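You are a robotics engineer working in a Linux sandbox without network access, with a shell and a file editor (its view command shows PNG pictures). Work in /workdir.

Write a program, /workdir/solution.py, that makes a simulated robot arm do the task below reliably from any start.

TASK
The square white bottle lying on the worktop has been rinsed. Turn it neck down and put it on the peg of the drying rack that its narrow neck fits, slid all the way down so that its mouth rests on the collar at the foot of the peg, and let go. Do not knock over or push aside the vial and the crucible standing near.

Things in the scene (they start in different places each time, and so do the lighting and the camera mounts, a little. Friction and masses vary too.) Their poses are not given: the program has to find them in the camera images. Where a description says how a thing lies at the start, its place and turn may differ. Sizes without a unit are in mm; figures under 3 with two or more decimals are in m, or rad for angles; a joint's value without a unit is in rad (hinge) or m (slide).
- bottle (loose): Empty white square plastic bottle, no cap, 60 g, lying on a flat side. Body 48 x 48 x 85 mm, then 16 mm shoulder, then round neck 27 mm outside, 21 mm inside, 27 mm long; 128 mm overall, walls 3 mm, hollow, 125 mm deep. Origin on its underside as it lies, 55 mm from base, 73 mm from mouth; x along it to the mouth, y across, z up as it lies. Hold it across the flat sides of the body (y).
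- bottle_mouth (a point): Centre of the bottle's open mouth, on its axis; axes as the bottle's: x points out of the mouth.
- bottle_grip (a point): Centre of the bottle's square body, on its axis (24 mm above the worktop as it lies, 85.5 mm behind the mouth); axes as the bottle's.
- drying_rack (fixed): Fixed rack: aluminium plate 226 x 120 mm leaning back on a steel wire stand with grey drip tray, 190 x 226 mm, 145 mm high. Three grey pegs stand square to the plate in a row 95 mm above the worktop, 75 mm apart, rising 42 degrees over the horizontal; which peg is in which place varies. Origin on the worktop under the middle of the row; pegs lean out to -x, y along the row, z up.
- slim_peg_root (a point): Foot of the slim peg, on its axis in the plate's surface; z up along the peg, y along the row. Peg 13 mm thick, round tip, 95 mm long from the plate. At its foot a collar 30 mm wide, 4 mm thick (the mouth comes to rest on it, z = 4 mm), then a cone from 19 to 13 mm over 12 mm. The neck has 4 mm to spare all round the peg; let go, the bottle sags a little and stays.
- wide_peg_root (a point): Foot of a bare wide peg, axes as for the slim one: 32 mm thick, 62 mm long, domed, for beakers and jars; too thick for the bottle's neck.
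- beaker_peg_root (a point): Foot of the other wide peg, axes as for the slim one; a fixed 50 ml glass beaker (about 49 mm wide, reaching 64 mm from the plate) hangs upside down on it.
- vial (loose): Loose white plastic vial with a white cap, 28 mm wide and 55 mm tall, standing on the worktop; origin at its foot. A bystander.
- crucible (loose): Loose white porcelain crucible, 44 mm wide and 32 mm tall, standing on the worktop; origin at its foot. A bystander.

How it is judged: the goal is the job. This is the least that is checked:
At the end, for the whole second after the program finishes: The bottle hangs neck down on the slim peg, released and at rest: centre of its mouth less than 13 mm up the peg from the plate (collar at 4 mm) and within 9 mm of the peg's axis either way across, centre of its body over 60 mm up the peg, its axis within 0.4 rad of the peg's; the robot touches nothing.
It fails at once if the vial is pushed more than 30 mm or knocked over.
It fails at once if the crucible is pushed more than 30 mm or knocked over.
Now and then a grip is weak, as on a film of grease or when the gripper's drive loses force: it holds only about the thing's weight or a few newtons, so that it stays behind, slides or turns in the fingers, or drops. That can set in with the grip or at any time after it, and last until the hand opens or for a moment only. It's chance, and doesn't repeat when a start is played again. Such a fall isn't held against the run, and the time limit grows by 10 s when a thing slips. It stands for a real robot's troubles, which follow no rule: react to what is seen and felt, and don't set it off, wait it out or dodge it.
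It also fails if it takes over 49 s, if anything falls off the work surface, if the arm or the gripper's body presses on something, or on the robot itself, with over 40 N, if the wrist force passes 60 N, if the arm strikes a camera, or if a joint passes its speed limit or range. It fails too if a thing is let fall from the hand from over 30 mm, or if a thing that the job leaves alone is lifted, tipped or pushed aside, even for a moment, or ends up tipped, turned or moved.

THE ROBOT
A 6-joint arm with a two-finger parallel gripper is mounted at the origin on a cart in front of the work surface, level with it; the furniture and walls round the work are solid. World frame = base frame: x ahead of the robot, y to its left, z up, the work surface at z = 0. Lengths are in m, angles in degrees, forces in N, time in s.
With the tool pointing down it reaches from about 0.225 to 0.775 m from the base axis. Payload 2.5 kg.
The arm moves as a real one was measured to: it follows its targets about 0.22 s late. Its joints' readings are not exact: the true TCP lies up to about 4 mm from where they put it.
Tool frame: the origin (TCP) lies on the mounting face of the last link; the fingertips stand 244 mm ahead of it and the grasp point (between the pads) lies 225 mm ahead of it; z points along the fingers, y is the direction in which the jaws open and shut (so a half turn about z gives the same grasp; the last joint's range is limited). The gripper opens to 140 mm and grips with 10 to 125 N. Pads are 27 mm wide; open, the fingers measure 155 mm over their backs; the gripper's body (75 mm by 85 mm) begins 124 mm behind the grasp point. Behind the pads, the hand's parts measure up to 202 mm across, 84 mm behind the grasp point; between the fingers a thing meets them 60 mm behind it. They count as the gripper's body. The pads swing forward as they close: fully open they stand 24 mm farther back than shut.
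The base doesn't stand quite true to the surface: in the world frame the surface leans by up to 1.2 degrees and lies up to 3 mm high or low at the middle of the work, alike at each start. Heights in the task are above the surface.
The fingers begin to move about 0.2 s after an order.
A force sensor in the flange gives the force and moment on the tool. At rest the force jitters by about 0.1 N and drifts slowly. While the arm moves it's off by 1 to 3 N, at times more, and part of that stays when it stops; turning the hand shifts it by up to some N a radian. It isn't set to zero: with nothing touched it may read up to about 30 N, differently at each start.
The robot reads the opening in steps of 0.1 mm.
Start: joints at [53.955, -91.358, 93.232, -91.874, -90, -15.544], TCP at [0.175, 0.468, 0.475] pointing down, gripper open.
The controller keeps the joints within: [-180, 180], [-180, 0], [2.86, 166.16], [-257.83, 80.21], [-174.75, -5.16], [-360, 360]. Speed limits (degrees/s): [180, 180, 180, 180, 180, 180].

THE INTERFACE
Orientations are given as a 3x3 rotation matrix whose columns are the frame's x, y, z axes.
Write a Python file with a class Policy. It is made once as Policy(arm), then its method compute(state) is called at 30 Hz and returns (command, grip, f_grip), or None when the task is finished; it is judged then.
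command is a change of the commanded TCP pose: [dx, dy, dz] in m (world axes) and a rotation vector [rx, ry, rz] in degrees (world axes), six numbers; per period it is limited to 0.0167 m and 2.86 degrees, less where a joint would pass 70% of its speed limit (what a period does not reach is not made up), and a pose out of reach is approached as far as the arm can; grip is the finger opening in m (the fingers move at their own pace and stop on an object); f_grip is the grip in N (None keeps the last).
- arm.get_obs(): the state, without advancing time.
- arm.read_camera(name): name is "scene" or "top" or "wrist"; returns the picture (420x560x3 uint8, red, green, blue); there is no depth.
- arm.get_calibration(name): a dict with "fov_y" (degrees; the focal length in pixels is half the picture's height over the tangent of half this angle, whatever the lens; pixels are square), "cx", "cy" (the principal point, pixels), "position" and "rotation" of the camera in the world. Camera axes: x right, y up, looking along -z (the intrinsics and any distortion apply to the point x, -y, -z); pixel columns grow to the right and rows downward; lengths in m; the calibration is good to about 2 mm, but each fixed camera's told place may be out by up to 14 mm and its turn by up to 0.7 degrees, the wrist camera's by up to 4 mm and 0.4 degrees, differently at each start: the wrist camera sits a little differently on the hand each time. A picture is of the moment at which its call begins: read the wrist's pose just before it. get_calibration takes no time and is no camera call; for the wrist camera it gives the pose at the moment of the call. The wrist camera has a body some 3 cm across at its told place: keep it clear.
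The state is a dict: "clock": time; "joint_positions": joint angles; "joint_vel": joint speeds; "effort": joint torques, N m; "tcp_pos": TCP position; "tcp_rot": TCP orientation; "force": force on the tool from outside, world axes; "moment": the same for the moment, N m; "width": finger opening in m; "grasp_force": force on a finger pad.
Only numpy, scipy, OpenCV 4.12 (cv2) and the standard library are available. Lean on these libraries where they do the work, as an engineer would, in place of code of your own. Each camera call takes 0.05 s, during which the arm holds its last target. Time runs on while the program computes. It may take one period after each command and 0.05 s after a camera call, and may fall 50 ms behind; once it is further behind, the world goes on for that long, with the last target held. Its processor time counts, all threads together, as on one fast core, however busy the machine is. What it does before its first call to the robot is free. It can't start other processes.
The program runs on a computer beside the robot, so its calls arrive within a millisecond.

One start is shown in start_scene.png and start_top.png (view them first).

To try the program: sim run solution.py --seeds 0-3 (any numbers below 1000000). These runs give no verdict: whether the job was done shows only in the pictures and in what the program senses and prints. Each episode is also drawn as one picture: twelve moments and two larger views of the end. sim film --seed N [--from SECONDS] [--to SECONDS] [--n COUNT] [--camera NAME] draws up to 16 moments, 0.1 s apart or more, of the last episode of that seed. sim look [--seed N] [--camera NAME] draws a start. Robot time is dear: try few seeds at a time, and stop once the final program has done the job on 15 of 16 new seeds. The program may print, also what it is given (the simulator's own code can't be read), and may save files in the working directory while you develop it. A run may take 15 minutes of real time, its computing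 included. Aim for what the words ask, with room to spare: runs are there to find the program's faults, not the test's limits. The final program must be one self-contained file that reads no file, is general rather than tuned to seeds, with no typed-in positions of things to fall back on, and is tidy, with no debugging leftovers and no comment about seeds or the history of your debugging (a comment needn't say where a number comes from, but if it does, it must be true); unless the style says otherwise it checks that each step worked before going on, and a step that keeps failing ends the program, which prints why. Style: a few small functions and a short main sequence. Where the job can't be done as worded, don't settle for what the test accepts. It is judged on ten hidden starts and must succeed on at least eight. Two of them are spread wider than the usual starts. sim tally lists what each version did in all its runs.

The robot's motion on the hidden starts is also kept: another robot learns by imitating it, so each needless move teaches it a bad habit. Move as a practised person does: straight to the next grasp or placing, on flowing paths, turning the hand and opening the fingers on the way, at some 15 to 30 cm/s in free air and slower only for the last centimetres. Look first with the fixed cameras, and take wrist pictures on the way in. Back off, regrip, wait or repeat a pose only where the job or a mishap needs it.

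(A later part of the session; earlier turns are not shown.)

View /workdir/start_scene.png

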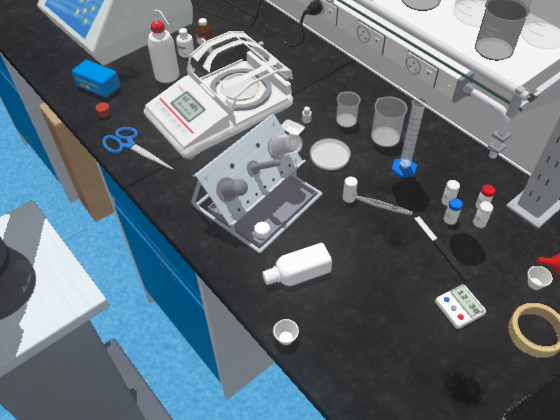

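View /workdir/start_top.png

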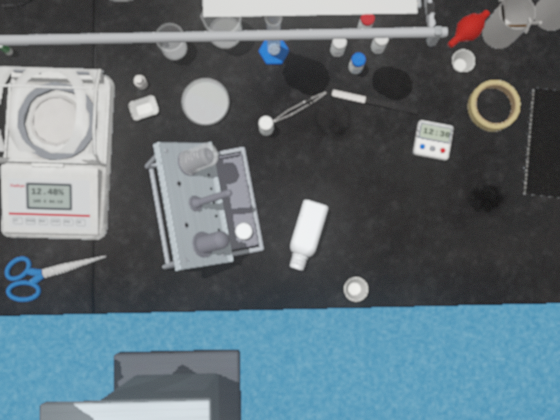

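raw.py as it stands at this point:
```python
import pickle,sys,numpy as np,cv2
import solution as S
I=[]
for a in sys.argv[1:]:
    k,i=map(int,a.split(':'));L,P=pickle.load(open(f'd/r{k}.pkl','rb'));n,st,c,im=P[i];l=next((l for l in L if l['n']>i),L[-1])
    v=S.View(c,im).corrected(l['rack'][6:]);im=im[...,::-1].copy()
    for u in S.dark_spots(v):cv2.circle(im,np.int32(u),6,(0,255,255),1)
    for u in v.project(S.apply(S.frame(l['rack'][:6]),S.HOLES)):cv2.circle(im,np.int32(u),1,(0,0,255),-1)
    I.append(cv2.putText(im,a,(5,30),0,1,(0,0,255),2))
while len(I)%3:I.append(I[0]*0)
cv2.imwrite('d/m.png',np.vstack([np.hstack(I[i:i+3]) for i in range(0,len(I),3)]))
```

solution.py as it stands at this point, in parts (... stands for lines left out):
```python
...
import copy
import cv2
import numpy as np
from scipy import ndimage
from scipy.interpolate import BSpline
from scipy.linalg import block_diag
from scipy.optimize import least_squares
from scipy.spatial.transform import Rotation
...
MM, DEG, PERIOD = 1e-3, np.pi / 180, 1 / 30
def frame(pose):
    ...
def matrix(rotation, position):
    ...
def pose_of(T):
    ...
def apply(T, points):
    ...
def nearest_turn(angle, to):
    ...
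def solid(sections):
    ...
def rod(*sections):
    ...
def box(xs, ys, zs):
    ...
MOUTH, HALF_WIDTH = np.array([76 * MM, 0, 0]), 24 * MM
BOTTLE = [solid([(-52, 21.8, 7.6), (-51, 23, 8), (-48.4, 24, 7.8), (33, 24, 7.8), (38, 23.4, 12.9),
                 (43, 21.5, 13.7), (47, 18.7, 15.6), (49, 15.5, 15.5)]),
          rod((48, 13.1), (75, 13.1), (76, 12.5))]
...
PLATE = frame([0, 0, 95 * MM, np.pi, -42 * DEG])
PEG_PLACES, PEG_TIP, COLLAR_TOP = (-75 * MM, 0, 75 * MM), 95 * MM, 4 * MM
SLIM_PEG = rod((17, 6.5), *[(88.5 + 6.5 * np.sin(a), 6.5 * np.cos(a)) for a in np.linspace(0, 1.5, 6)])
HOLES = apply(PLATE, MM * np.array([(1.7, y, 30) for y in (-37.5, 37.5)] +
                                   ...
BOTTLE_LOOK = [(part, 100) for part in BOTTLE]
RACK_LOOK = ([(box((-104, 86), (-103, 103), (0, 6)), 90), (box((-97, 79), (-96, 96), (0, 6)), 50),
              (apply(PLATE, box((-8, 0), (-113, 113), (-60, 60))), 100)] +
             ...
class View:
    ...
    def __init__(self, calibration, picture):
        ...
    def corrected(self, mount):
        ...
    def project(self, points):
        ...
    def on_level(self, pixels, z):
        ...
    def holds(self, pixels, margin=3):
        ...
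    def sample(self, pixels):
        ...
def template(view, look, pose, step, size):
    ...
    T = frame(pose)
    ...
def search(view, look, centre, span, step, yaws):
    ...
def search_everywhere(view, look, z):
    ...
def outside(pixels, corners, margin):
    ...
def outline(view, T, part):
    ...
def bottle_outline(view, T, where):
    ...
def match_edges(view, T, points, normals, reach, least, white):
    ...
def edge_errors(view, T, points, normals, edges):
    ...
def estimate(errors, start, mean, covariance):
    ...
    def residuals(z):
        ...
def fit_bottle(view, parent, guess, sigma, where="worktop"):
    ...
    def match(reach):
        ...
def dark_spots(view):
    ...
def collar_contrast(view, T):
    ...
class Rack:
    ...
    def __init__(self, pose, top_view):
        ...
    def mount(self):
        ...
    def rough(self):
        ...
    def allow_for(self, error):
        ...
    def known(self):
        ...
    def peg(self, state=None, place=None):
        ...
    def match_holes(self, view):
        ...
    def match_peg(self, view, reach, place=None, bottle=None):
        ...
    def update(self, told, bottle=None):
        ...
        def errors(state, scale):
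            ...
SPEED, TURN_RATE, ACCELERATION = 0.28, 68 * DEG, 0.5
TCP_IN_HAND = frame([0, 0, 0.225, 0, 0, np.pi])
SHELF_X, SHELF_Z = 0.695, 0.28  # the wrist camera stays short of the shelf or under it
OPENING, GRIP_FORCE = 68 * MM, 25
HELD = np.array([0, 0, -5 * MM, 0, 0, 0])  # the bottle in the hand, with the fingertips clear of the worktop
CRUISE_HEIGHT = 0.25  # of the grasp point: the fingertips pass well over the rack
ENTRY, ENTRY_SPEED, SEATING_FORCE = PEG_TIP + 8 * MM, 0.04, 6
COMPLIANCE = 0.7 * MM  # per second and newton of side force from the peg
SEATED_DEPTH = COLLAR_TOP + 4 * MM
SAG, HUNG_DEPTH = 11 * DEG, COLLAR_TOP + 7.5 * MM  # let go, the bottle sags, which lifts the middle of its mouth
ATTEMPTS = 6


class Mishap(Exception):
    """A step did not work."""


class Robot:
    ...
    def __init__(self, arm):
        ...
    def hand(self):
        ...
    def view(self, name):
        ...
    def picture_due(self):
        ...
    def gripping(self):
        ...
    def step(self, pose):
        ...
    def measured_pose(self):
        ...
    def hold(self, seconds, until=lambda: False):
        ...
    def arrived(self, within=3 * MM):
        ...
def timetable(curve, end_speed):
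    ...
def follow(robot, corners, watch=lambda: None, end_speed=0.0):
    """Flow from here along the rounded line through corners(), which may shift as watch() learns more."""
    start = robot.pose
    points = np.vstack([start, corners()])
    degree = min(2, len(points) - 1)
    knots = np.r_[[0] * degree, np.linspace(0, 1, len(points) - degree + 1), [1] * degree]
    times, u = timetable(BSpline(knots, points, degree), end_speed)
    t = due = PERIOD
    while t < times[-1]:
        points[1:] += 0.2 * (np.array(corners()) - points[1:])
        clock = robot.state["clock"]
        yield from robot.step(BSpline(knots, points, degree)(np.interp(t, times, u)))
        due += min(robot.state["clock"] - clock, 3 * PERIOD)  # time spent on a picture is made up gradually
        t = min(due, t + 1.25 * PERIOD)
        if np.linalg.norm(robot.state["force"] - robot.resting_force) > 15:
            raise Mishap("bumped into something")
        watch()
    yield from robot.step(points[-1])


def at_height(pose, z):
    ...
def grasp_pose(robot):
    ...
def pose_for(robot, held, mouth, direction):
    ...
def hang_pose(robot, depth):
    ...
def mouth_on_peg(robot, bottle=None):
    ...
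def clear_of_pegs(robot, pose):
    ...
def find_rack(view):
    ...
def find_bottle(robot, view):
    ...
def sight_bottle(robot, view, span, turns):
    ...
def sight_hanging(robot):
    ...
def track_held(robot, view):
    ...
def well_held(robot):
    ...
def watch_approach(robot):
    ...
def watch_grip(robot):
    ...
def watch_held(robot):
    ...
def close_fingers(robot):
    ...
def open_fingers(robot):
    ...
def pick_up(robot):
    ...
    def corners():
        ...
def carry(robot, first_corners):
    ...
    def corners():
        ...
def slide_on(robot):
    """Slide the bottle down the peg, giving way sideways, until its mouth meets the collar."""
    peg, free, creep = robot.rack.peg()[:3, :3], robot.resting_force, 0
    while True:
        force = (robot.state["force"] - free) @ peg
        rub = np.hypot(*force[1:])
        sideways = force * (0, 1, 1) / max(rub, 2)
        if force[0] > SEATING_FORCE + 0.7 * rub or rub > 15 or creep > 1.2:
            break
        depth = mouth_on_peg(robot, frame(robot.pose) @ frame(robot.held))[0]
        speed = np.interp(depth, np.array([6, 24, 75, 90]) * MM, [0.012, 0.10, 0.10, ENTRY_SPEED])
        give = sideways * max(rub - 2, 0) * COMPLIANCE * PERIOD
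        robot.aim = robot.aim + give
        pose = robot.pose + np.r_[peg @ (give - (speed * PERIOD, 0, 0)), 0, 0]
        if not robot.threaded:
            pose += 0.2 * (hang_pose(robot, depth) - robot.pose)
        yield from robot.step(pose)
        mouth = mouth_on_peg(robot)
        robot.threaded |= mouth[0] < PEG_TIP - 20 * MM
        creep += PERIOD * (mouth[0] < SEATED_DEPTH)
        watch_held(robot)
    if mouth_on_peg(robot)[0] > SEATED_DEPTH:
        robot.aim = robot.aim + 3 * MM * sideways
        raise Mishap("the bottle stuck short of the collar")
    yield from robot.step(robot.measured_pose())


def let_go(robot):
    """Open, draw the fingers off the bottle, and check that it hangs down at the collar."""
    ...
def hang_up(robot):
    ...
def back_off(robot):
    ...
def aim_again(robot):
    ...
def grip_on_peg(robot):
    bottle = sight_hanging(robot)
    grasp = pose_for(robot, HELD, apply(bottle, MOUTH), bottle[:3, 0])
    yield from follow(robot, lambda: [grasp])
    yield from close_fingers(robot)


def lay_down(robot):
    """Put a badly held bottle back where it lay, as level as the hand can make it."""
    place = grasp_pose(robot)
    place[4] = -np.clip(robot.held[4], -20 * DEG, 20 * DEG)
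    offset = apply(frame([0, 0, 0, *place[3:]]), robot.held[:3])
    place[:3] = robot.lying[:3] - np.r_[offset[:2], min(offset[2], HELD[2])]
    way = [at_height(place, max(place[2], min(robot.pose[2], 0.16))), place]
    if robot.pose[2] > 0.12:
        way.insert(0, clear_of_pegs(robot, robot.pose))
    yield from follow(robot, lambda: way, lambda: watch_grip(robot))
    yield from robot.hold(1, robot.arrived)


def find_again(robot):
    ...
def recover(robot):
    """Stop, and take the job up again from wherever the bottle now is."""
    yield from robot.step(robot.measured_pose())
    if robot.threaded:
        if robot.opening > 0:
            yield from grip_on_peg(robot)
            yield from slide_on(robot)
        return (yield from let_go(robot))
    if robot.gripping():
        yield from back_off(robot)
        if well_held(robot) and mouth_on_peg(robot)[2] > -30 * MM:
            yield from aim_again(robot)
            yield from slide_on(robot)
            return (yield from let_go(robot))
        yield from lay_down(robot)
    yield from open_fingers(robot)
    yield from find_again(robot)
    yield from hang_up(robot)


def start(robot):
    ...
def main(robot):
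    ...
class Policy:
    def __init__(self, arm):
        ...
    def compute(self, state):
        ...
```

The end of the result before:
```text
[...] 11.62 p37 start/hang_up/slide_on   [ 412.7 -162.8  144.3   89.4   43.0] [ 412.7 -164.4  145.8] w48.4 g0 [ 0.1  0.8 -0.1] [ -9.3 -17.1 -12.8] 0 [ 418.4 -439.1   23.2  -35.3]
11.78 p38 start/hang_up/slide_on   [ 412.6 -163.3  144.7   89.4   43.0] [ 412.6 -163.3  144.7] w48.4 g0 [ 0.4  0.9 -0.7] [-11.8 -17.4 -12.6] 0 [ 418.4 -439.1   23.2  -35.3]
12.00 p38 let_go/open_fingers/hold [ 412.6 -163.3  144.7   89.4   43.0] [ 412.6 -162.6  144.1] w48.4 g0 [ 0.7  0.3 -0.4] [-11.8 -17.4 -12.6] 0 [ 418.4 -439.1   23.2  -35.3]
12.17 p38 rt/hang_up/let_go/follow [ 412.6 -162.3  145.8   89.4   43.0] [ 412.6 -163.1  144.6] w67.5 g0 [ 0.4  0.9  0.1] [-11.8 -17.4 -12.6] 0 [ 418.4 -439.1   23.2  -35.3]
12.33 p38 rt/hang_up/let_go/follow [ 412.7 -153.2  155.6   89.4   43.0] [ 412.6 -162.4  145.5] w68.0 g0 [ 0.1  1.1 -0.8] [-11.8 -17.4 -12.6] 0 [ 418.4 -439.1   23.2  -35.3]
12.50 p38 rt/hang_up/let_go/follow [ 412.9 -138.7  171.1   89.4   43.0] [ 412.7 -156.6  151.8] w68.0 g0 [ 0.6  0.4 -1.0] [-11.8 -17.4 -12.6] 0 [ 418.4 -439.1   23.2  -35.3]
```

```bash
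cd /workdir; python3 - <<'E'
s=open('solution.py').read()
def rep(a,b,n=1):
    global s
    assert s.count(a)==n,(a,s.count(a)); s=s.replace(a,b)
def cut(a,b,new):
    global s
    i=s.index(a);j=s.index(b,i);s=s[:i]+new+s[j:]
rep('''> 15:
            raise Mishap("bumped''','''> 15:
            yield from robot.step(robot.measured_pose())
            raise Mishap("bumped''')
rep('''    if mouth_on_peg(robot)[0] > SEATED_DEPTH:
        robot.aim = robot.aim + 3 * MM * sideways
        raise Mishap("the bottle stuck short of the collar")
    yield from robot.step(robot.measured_pose())
''','''    yield from robot.step(robot.measured_pose())
    if mouth_on_peg(robot)[0] > SEATED_DEPTH:
        robot.aim = robot.aim + 4 * MM * sideways
        raise Mishap("the bottle stuck short of the collar")
''')
cut("def lay_down","def start",'''def height_over_worktop(robot, pose):
    """Of the held bottle's lowest point, with the hand at this pose."""
    return apply(frame(pose) @ frame(robot.held), np.vstack(BOTTLE))[:, 2].min() - (robot.lying[2] - HALF_WIDTH)


def lay_down(robot):
    """Take a badly held bottle back to just over where it lay; if it cannot be seen, feel for the worktop."""
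    place = grasp_pose(robot)
    place[4] = -np.clip(robot.held[4], -30 * DEG, 30 * DEG)
    place[:2] -= apply(frame([0, 0, 0, *place[3:]]), robot.held[:3])[:2]
    place[2] += max(0, RELEASE_HEIGHT - height_over_worktop(robot, place))
    end = at_height(place, place[2] + 0.06 * (robot.misses > 0))
    way = [at_height(end, max(end[2], min(robot.pose[2], 0.16))), end]
    if robot.pose[2] > 0.12:
        way.insert(0, clear_of_pegs(robot, robot.pose))
    yield from follow(robot, lambda: way, lambda: watch_grip(robot))
    yield from robot.hold(1, robot.arrived)
    free = robot.state["force"][2]
    while robot.pose[2] > place[2] and robot.state["force"][2] < free + 4:
        yield from robot.step(at_height(robot.pose, robot.pose[2] - 0.012 * PERIOD))
    yield from robot.step(robot.measured_pose())


def find_again(robot):
    """Look for the bottle under the hand, or else with the top camera from over the rack."""
    rack = frame(robot.rack.state[:4])
    sight_bottle(robot, robot.view("wrist").corrected(robot.rack.mount), 0.08, range(-180, 180, 12))
    if robot.sighted:
        robot.lying[3] = nearest_turn(robot.lying[3], robot.rack.state[3])
    else:
        aside = np.r_[apply(rack, np.array([-0.05, 0, CRUISE_HEIGHT])), robot.rack.state[3], 0]
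        way = [at_height(robot.pose, CRUISE_HEIGHT), aside]
        yield from follow(robot, lambda: way)
        yield from robot.hold(1, robot.arrived)
        find_bottle(robot, robot.view("top"))
    x, y, _ = apply(np.linalg.inv(rack), robot.lying[:3])
    if abs(x) < 0.11 and abs(y) < 0.15:
        raise Mishap("the bottle lies in the rack, where the hand cannot get at it")


def brake(robot):
    """Come to rest where the lagging arm can, without turning back, and see how the bottle is held."""
    yield from robot.step((robot.pose + robot.measured_pose()) / 2)
    yield from robot.hold(0.5, lambda: np.abs(robot.state["joint_vel"]).max() < 3)
    if robot.gripping():
        track_held(robot, robot.view("wrist").corrected(robot.rack.mount))


def recover(robot):
    """Stop, and take the job up again from wherever the bottle now is."""
    yield from brake(robot)
    if robot.threaded:
        if robot.opening > 0:
            yield from grip_on_peg(robot)
            yield from slide_on(robot)
        return (yield from let_go(robot))
    if robot.gripping() and height_over_worktop(robot, robot.pose) > 2 * RELEASE_HEIGHT:
        yield from back_off(robot)
        if well_held(robot) and mouth_on_peg(robot)[2] > -30 * MM:
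            yield from aim_again(robot)
            yield from slide_on(robot)
            return (yield from let_go(robot))
        yield from lay_down(robot)
    yield from open_fingers(robot)
    yield from find_again(robot)
    yield from hang_up(robot)


''')
rep("ATTEMPTS = 6\n","RELEASE_HEIGHT = 7 * MM  # of a bottle that is put back, over the worktop\nATTEMPTS = 6\n")
open('solution.py','w').write(s)
E
python3 - <<'E'
s=open('/workdir/inj.txt').read()
s=s.replace("C='carry' in ph,","C='carry' in ph, F=r.hand()[2,3]>.17 and 'carry' in ph, G='carry' in ph and r.hand()[2,3]>.2,")
s=s.replace("if MODE in 'AB' and t < s.t0 + .7: out = (out[0], .056, out[2])","if MODE in 'ABG' and t < s.t0 + (.55 if MODE=='A' else .25): out = (out[0], .052, out[2])")
s=s.replace("            if MODE == 'E'","            if MODE == 'F':\n                global track_held\n                if not hasattr(s,'th'):\n                    s.th = track_held\n                    def blind(r, v): r.misses += 1\n                    track_held = blind\n                if out[1] > 0: track_held = s.th; s.done = True\n            if MODE == 'E'")
s=s.replace("s.robot.held = s.robot.held.copy(); s.robot.misses = 3","s.robot.first_pitch = s.robot.first_pitch + 14*DEG")
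s=s.replace("s.done = True; return s.throw()","s.done = True; r.first_pitch += 14*DEG")
open('/workdir/inj.txt','w').write(s)
E
for m in A:20 D:23 F:25 G:26; do (cat solution.py wrap.txt; echo "MODE='${m%:*}'"; cat inj.txt) > inj.py; echo == $m; sim run inj.py --seeds ${m#*:}; done
```

```text
== A:20
seed 20: ran (15.16 s, 0.09 s of it while the program computed)
  peaks (forces smoothed over 0.04 s; joint_speed as a share of its limit): {'wrist_N': 14.17, 'joint_speed': 0.45}
  printed:
    At 5.6 s: the bottle slipped in the fingers.
    The bottle hangs on the slim peg, its mouth 6.3 mm from the plate.
    log 23
seed 20 drawn, picture: /workdir/pics/film_27_20.png
1 run
== D:23
seed 23: ran (18.27 s, 0.08 s of it while the program computed)
  peaks (forces smoothed over 0.04 s; joint_speed as a share of its limit): {'wrist_N': 23.66, 'joint_speed': 0.48}
  printed:
    At 6.4 s: the bottle slipped in the fingers.
    The bottle hangs on the slim peg, its mouth 8.0 mm from the plate.
    log 24
seed 23 drawn, picture: /workdir/pics/film_28_23.png
1 run
== F:25
seed 25: ran (25.12 s, 0.1 s of it while the program computed)
  peaks (forces smoothed over 0.04 s; joint_speed as a share of its limit): {'wrist_N': 9.98, 'joint_speed': 0.41}
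  printed:
    At 7.4 s: the bottle slipped in the fingers.
    The bottle hangs on the slim peg, its mouth 6.6 mm from the plate.
    log 25
seed 25 drawn, picture: /workdir/pics/film_29_25.png
1 run
== G:26
seed 26: ran (19.62 s, 0.23 s of it while the program computed)
  peaks (forces smoothed over 0.04 s; joint_speed as a share of its limit): {'wrist_N': 8.71, 'joint_speed': 0.51}
  printed:
    At 7.5 s: the bottle slipped out of the fingers.
    The bottle hangs on the slim peg, its mouth 7.3 mm from the plate.
    log 26
seed 26 drawn, picture: /workdir/pics/film_30_26.png
1 run
```

```bash
cd /workdir; sed -n '1,/--- motion/p' solution.py; awk 'length>120{print FILENAME": "FNR}' solution.py; python3 - <<'E'
import pickle,numpy as np
for k in (18,22):
    L,P=pickle.load(open(f'd/r{k}.pkl','rb'));t=np.array([l['st']['clock'] for l in L]);p=np.array([l['hand'][:3,3] for l in L])
    T=np.arange(0,t[-1],.25);q=np.c_[[np.interp(T,t,c) for c in p.T]].T;print(np.int32(np.linalg.norm(np.diff(q,axis=0),axis=1)*400))
E
```

```text
"""Hang the rinsed bottle neck down on the slim peg of the drying rack.

The top camera gives rough places. On the way, wrist pictures refine the rack (by the holes in
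its plate and the peg's outline), the wrist camera's own mounting, and the bottle (by its outline).
A pose is (x, y, z, yaw, pitch, roll) in m and rad. A hand pose is that of the grasp point,
without the roll: at zero pitch the fingers point down and the camera's side faces along the yaw.
"""
import copy

import cv2
import numpy as np
from scipy import ndimage
from scipy.interpolate import BSpline
from scipy.linalg import block_diag
from scipy.optimize import least_squares
from scipy.spatial.transform import Rotation

cv2.setNumThreads(1)

MM, DEG, PERIOD = 1e-3, np.pi / 180, 1 / 30


# ---------------------------------------------------------------- geometry

def frame(pose):
    """4x4 matrix of a pose; missing angles are zero."""
    x, y, z, yaw, pitch, roll = (*pose, 0, 0, 0)[:6]
    (cy, cp, cr), (sy, sp, sr) = np.cos([yaw, pitch, roll]), np.sin([yaw, pitch, roll])
    return np.array([[cy * cp, cy * sp * sr - sy * cr, cy * sp * cr + sy * sr, x],
                     [sy * cp, sy * sp * sr + cy * cr, sy * sp * cr - cy * sr, y],
                     [-sp, cp * sr, cp * cr, z], [0, 0, 0, 1]])


def matrix(rotation, position):
    return np.vstack([np.column_stack([rotation, position]), [0, 0, 0, 1]])


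def pose_of(T):
    return np.r_[T[:3, 3], Rotation.from_matrix(T[:3, :3]).as_euler("ZYX")]


def apply(T, points):
    return points @ T[:3, :3].T + T[:3, 3]


def nearest_turn(angle, to):
    return to + (angle - to + np.pi) % (2 * np.pi) - np.pi


def solid(sections):
    """Vertices of a convex solid along x, from rounded squares (x, half width, corner radius) in mm."""
    a = (np.arange(32) + 0.5) * np.pi / 16
    ring = np.column_stack([np.cos(a), np.sin(a)])
    return MM * np.vstack([np.column_stack([np.full(32, x), np.sign(ring) * (half - r) + ring * r])
                           for x, half, r in sections])


def rod(*sections):
    return solid([(x, r, r) for x, r in sections])


def box(xs, ys, zs):
    return MM * np.array([(x, y, z) for x in xs for y in ys for z in zs], float)


# The bottle's frame is on its axis where it is gripped, near its balance point; x is to the mouth.
# Its shape is as the wrist camera sees it: shading makes the round neck look a little thin.
MOUTH, HALF_WIDTH = np.array([76 * MM, 0, 0]), 24 * MM
BOTTLE = [solid([(-52, 21.8, 7.6), (-51, 23, 8), (-48.4, 24, 7.8), (33, 24, 7.8), (38, 23.4, 12.9),
                 (43, 21.5, 13.7), (47, 18.7, 15.6), (49, 15.5, 15.5)]),
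          rod((48, 13.1), (75, 13.1), (76, 12.5))]

# The plate's frame is at the foot of the middle peg: x out along the pegs, y along the row, z up the plate.
PLATE = frame([0, 0, 95 * MM, np.pi, -42 * DEG])
PEG_PLACES, PEG_TIP, COLLAR_TOP = (-75 * MM, 0, 75 * MM), 95 * MM, 4 * MM
SLIM_PEG = rod((17, 6.5), *[(88.5 + 6.5 * np.sin(a), 6.5 * np.cos(a)) for a in np.linspace(0, 1.5, 6)])
HOLES = apply(PLATE, MM * np.array([(1.7, y, 30) for y in (-37.5, 37.5)] +
                                   [(0, 26 * k, -47) for k in range(-3, 4)]))

# A look is what a picture is searched for: solids with their brightness, painted in this order.
BOTTLE_LOOK = [(part, 100) for part in BOTTLE]
RACK_LOOK = ([(box((-104, 86), (-103, 103), (0, 6)), 90), (box((-97, 79), (-96, 96), (0, 6)), 50),
              (apply(PLATE, box((-8, 0), (-113, 113), (-60, 60))), 100)] +
             [(apply(PLATE, rod((0, 22), (48, 16), (60, 8)) + (0, y, 0)), 60) for y in PEG_PLACES] +
             [(hole + box((-2, 2), (-3, 3), (0,)), 20) for hole in HOLES[:2]])


# ---------------------------------------------------------------- vision


class View:
    """A grey picture with the camera that took it, and that camera's velocity in its own frame."""

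    def __init__(self, calibration, picture):
        self.velocity = np.zeros(6)
        self.grey = cv2.cvtColor(picture, cv2.COLOR_RGB2GRAY).astype(np.float32)
        self.frame = matrix(calibration["rotation"] * (1, -1, -1), calibration["position"])
        self.focal = len(picture) / 2 / np.tan(calibration["fov_y"] * DEG / 2)
        self.centre = np.array([calibration["cx"], calibration["cy"]])

    def corrected(self, mount):
        """The same view with the camera shifted and turned by mount[:6], and set back by mount[6] seconds."""
        view = copy.copy(self)
        view.frame = self.frame @ frame(mount[:6] - mount[6] * self.velocity)
        return view

    def project(self, points):
        p = (points - self.frame[:3, 3]) @ self.frame[:3, :3]
        return self.centre + self.focal * p[..., :2] / np.maximum(p[..., 2:], 0.01)

    def on_level(self, pixels, z):
        """Where the pixels' rays meet the height z."""
        rays = np.insert((pixels - self.centre) / self.focal, 2, 1, axis=-1) @ self.frame[:3, :3].T
        return self.frame[:3, 3] + rays * (z - self.frame[2, 3]) / rays[..., 2:]

    def holds(self, pixels, margin=3):
        return np.all((pixels > margin) & (pixels < np.array(self.grey.shape[::-1]) - 1 - margin), axis=-1)

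    def sample(self, pixels):
        return cv2.remap(self.grey, pixels.astype(np.float32), None, cv2.INTER_LINEAR,
                         borderMode=cv2.BORDER_REPLICATE)


def template(view, look, pose, step, size):
    """A thing's look on a level grid round its place, as a zero-mean unit pattern and its weights."""
    paint, mask = np.zeros((2, 8 * size + 4, 8 * size + 4), np.uint8)
    T = frame(pose)
    for part, brightness in look:
        flat = view.on_level(view.project(apply(T, part)), pose[2])
        hull = cv2.convexHull(np.int32(((flat[:, :2] - pose[:2]) / step + size) * 4 + 2))
        cv2.fillConvexPoly(paint, hull, brightness)
        cv2.fillConvexPoly(mask, hull, 100)
        cv2.polylines(mask, [hull], True, 100, int(4 * 20 * MM / step))
    paint, mask = (np.float32(cv2.resize(a, None, fx=0.25, fy=0.25, interpolation=cv2.INTER_AREA))
                   for a in (paint, mask))
    mask /= mask.sum()
    paint -= (paint * mask).sum()
    return paint * mask / np.sqrt((paint ** 2 * mask).sum()), mask


def search(view, look, centre, span, step, yaws):
    """Best match of a thing's look within span of centre: (pose, correlation)."""
    size = int((max(np.hypot(*part.T[:2]).max() for part, _ in look) + 12 * MM) / step) + 1
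    half = int(span / step) + size
    axis = (np.arange(-2 * half, 2 * half + 2) - 0.5) * step / 2
    grid = centre + np.stack([*np.meshgrid(axis, axis), np.zeros((len(axis),) * 2)], axis=-1)
    grey = view.sample(view.project(grid))
    image = np.log(np.clip(grey / max(np.percentile(grey, 30), 20), 1, 4.5), dtype=np.float32)
    image = cv2.resize(image, None, fx=0.5, fy=0.5, interpolation=cv2.INTER_AREA)
    best = (np.r_[centre, 0, 0, 0], 0)
    for yaw in yaws:
        paint, mask = template(view, look, np.r_[centre, yaw], step, size)
        match, mean, square = (cv2.matchTemplate(a, b, cv2.TM_CCORR)
                               for a, b in ((image, paint), (image, mask), (image ** 2, mask)))
        _, score, _, cell = cv2.minMaxLoc(match / np.sqrt(square - mean ** 2 + 0.02))
        if score > best[1]:
            best = (np.r_[centre[:2] + (np.array(cell) - half + size) * step, centre[2], yaw, 0, 0], score)
    return best


def search_everywhere(view, look, z):
    """Search round the middle of a fixed camera's picture, coarsely and then finely."""
    pose, _ = search(view, look, view.on_level(view.centre, z), 0.34, 10 * MM, np.arange(0, 360, 12) * DEG)
    return search(view, look, pose[:3], 20 * MM, 4 * MM, pose[3] + np.arange(-9, 10, 3) * DEG)


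def outside(pixels, corners, margin):
    """Which pixels lie more than margin outside the convex hull of the corners."""
    hull = cv2.convexHull(np.float32(corners))
    return np.array([cv2.pointPolygonTest(hull, tuple(p), True) < -margin for p in pixels], bool)


def outline(view, T, part):
    """Points on the silhouette of a convex part (in its own frame), with outward normals in the picture."""
    pixels = np.float32(view.project(apply(T, part)))
    hull = cv2.convexHull(pixels, returnPoints=False).ravel()
    loop = np.r_[hull, hull[0]]
    sides = np.diff(pixels[loop], axis=0)
    run = np.r_[0, np.cumsum(np.linalg.norm(sides, axis=1))]
    at = np.linspace(0, run[-1], int(np.clip(run[-1] / 4, 8, 200)), endpoint=False)
    points = np.column_stack([np.interp(at, run, c) for c in part[loop].T])
    sides = sides[np.searchsorted(run, at, side="right") - 1]
    return points, sides[:, ::-1] * (1, -1) / np.linalg.norm(sides, axis=1, keepdims=True)


def bottle_outline(view, T, where):
    """The bottle's silhouette without the threads, and without what is hidden in the "hand" or on the "peg"."""
    (body, body_normals), (neck, neck_normals) = (outline(view, T, part) for part in BOTTLE)
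    behind_finger = (where == "hand") & (body[:, 0] < 22 * MM) & (body[:, 1] > 10 * MM)
    on_body = (body[:, 0] < 48 * MM) & ~behind_finger
    on_neck = (neck[:, 0] > 67 * MM) & (where != "peg")
    return np.vstack([body[on_body], neck[on_neck]]), np.vstack([body_normals[on_body], neck_normals[on_neck]])


def match_edges(view, T, points, normals, reach, least, white):
    """Pair silhouette points with the clearest edge within reach pixels that has at least some contrast.

    white asks for edges that are lighter inside than outside.
    Returns the paired points, their normals and edge pixels, and the share of points that lie on an edge.
    """
    pixels = view.project(apply(T, points))
    seen = view.holds(pixels)
    if not seen.any():
        return points[seen], normals[seen], pixels[seen], 0
    steps = np.arange(-reach - 2, reach + 3)
    profile = view.sample(pixels[:, None] + steps[:, None] * normals[:, None])
    drop = profile[:, :-2] - profile[:, 2:]
    drop = np.maximum(drop, 0) if white else np.abs(drop)
    contrast = (drop / (profile[:, 1:-1] + 40))[:, 1:-1]
    rows, peak = np.arange(len(pixels)), (contrast / (1 + (steps[2:-2] / reach) ** 2)).argmax(axis=1)
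    before, middle, after = (drop[rows, peak + k] for k in range(3))
    offset = steps[peak + 2] + np.clip((after - before) / np.maximum(2 * (2 * middle - before - after), 1e-3), -1, 1)
    ok = seen & (contrast[rows, peak] > least)
    support = np.sum(np.abs(offset[ok]) < 1.2) / max(len(points), 20)
    return points[ok], normals[ok], (pixels + offset[:, None] * normals)[ok], support


def edge_errors(view, T, points, normals, edges):
    return np.sum((view.project(apply(T, points)) - edges) * normals, axis=1)


def estimate(errors, start, mean, covariance):
    """Most likely parameters and their covariance, given a prior and errors (in sigmas) with outliers."""
    root = np.linalg.cholesky(covariance)

    def residuals(z):
        e = errors(mean + root @ z)
        return np.r_[np.sign(e) * np.sqrt(np.log1p(e * e)), z]

    fit = least_squares(residuals, np.linalg.solve(root, start - mean), ftol=1e-3, max_nfev=8)
    return mean + root @ fit.x, root @ np.linalg.inv(fit.jac.T @ fit.jac) @ root.T


def fit_bottle(view, parent, guess, sigma, where="worktop"):
    """Fit the bottle's outline from a guessed pose in the parent frame, good to sigma (mm, degrees).

    Returns the pose and the share of the outline that the picture bears out.
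    """
    def match(reach):
        T = parent @ frame(pose)
        points, normals = bottle_outline(view, T, where)
        least = np.where(points[:, 0] > 60 * MM, 0.4, 0.17)  # on a light ground the neck's edge is misplaced
        return match_edges(view, T, points, normals, reach, least, True)

    pose, covariance = guess, np.diag(np.square(sigma * np.repeat([MM, DEG], 3)))
    for reach in (14, 6, 2):
        pairs = match(reach)[:3]
        pose, _ = estimate(lambda p: edge_errors(view, parent @ frame(p), *pairs) / (0.25 * reach),
                           pose, guess, covariance)
    return pose, match(3)[3]


def dark_spots(view):
    """Centres of small dark spots with a lighter ground all round them."""
    grey = cv2.GaussianBlur(view.grey, (0, 0), 1.3)
    rings = [cv2.circle(np.zeros((2 * r + 1,) * 2, np.uint8), (r, r), r, 1) for r in (6, 9)]
    ground = np.maximum(*(cv2.erode(grey, ring) for ring in rings))
    depth = np.maximum(0.95 * ground - grey, 0) * (ground > 60)
    labels, _ = ndimage.label(depth > 0)
    spots = []
    for k, window in enumerate(ndimage.find_objects(labels), 1):
        weight = depth[window] * (labels[window] == k)
        if weight.max() > 0.05 * ground[window].max():
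            spots.append(np.add(ndimage.center_of_mass(weight ** 2), (window[0].start, window[1].start))[::-1])
    return np.reshape(spots, (-1, 2))


def collar_contrast(view, T):
    """How much lighter it is just outside a slim peg's collar than on it, for the peg at this frame."""
    a = np.linspace(-100, 100, 21) * DEG
    inner, outer = (view.sample(view.project(apply(T, MM * np.c_[0 * a + 3, r * np.sin(a), r * np.cos(a)]))[None])
                    for r in (10, 20))
    return np.log((outer + 1) / (inner + 1)).mean()


class Rack:
    """Running estimate of the rack's pose and the slim peg's place.

    With them goes the wrist camera's mount: the error in its told pose, and the lag of its exposure.
    """

    def __init__(self, pose, top_view):
        self.state = np.r_[pose, np.zeros(6), 0.004]
        self.covariance = np.diag(np.r_[np.array([20, 20, 3]) * MM, np.array([2, 0.7, 0.7]) * DEG,
                                        [2 * MM] * 3, [0.25 * DEG] * 3, 0.006] ** 2)
        self.votes = np.array([collar_contrast(top_view, self.peg(place=y)) for y in PEG_PLACES])
        self.sightings = 0

    @property
    def mount(self):
        return self.state[6:]

    def rough(self):
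        return self.covariance[0, 0] > (10 * MM) ** 2

    def allow_for(self, error):
        """Take over the top camera's error at another thing, if nothing better is known."""
        if self.rough():
            self.state[:2] += error
            self.covariance[:2, :2] = np.eye(2) * (5 * MM) ** 2

    def known(self):
        """Whether the wrist camera has found the rack and borne out which peg is the slim one."""
        second, first = np.sort(self.votes)[1:]
        return self.sightings > 0 and first > second + 0.9

    def peg(self, state=None, place=None):
        """Frame at the foot of the slim peg, x along it."""
        state = self.state if state is None else state
        place = PEG_PLACES[self.votes.argmax()] if place is None else place
        return frame(state[:6]) @ PLATE @ frame([0, place, 0])

    def match_holes(self, view):
        """Pair the plate's holes with dark spots under the shift that pairs most: (holes, pixels).

        The small holes repeat, so a long shift counts only if it pairs a large hole too.
        """
        spots = dark_spots(view)
        reach, needed = (50 * MM, 4) if self.rough() else (6 * MM if self.sightings else 12 * MM, 3)
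        best, most = (np.zeros((0, 3)), np.zeros((0, 2))), needed - 1
        for turn in ([0] if self.sightings else [0, -2.5, 2.5]) if len(spots) else []:
            holes = apply(frame(self.state[:6]) @ frame([0, 0, 0, turn * DEG]), HOLES)
            gaps = np.array([view.on_level(spots, hole[2]) - hole for hole in holes])
            for shift in gaps[np.linalg.norm(gaps, axis=2) < reach]:
                miss = np.linalg.norm(gaps - shift, axis=2)
                paired = miss.min(axis=1) < 3 * MM
                if paired.sum() > most and (paired[:2].any() or not self.rough()):
                    best, most = (HOLES[paired], spots[miss.argmin(axis=1)[paired]]), paired.sum()
        return best

    def match_peg(self, view, reach, place=None, bottle=None):
        """Pair the slim peg's outline with edges, where the bottle at the given frame does not hide it."""
        T = self.peg(place=place)
        points, normals = outline(view, T, SLIM_PEG)
        keep = points[:, 0] > 17.5 * MM
        for part in BOTTLE if bottle is not None else []:
            keep &= outside(view.project(apply(T, points)), view.project(apply(bottle, part)), reach + 2)
        return match_edges(view, T, points[keep], normals[keep], reach, 0.1, False)

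    def update(self, told, bottle=None):
        """Take in a wrist picture, given with its told calibration."""
        view = told.corrected(self.mount)
        holes, spots = self.match_holes(view)
        peg = self.match_peg(view, 5, bottle=bottle)[:3]
        if not self.sightings or len(peg[0]) < 12:
            peg = [a[:0] for a in peg]
        if not len(holes) and not len(peg[0]):
            return

        def errors(state, scale):
            seen, blur = told.corrected(state[6:13]), state[13]
            return np.r_[(seen.project(apply(frame(state[:6]), holes)) - spots).ravel() / 0.3,
                         (edge_errors(seen, self.peg(state), *peg) + blur) / 0.8] / scale

        # The arm's own error changes from pose to pose, which looks like a small drift of the rack.
        # One more unknown, for this picture alone, is how much thicker the peg looks than it is.
        drift = np.diag(np.r_[np.array([0.6, 0.6, 0.25]) * MM, [0.04 * DEG] * 3, np.zeros(7)] ** 2)
        mean, prior = np.r_[self.state, 0], block_diag(self.covariance + drift, 0.5 ** 2)
        state = mean
        for scale in (4, 1) if self.sightings else (100, 10, 1):
            state, covariance = estimate(lambda s: errors(s, scale), state, mean, prior)
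        self.state, self.covariance = state[:13], covariance[:13, :13]
        self.sightings += 1
        view = told.corrected(self.mount)
        self.votes += [self.match_peg(view, 3, y, bottle)[3] for y in PEG_PLACES]


# ---------------------------------------------------------------- motion
[ 0 11 23 27 27 27 27 27 26 25 27 28 28 27 27 23 19 13  6  1  0  4 15 23
 19 15  8  5  6  5  3  4  6  7  7  5  2  0  0  0  5 10]
[ 0  9 22 27 27 27 27 27 25 27 27 28 28 27 28 26 21 15  9  3  0  1  9 19
 14 11 10  9  9 10 10  6  4  5  4  3  3  5  7  7  6  3  1  1  0  0  0  0
  0  3 10]
```

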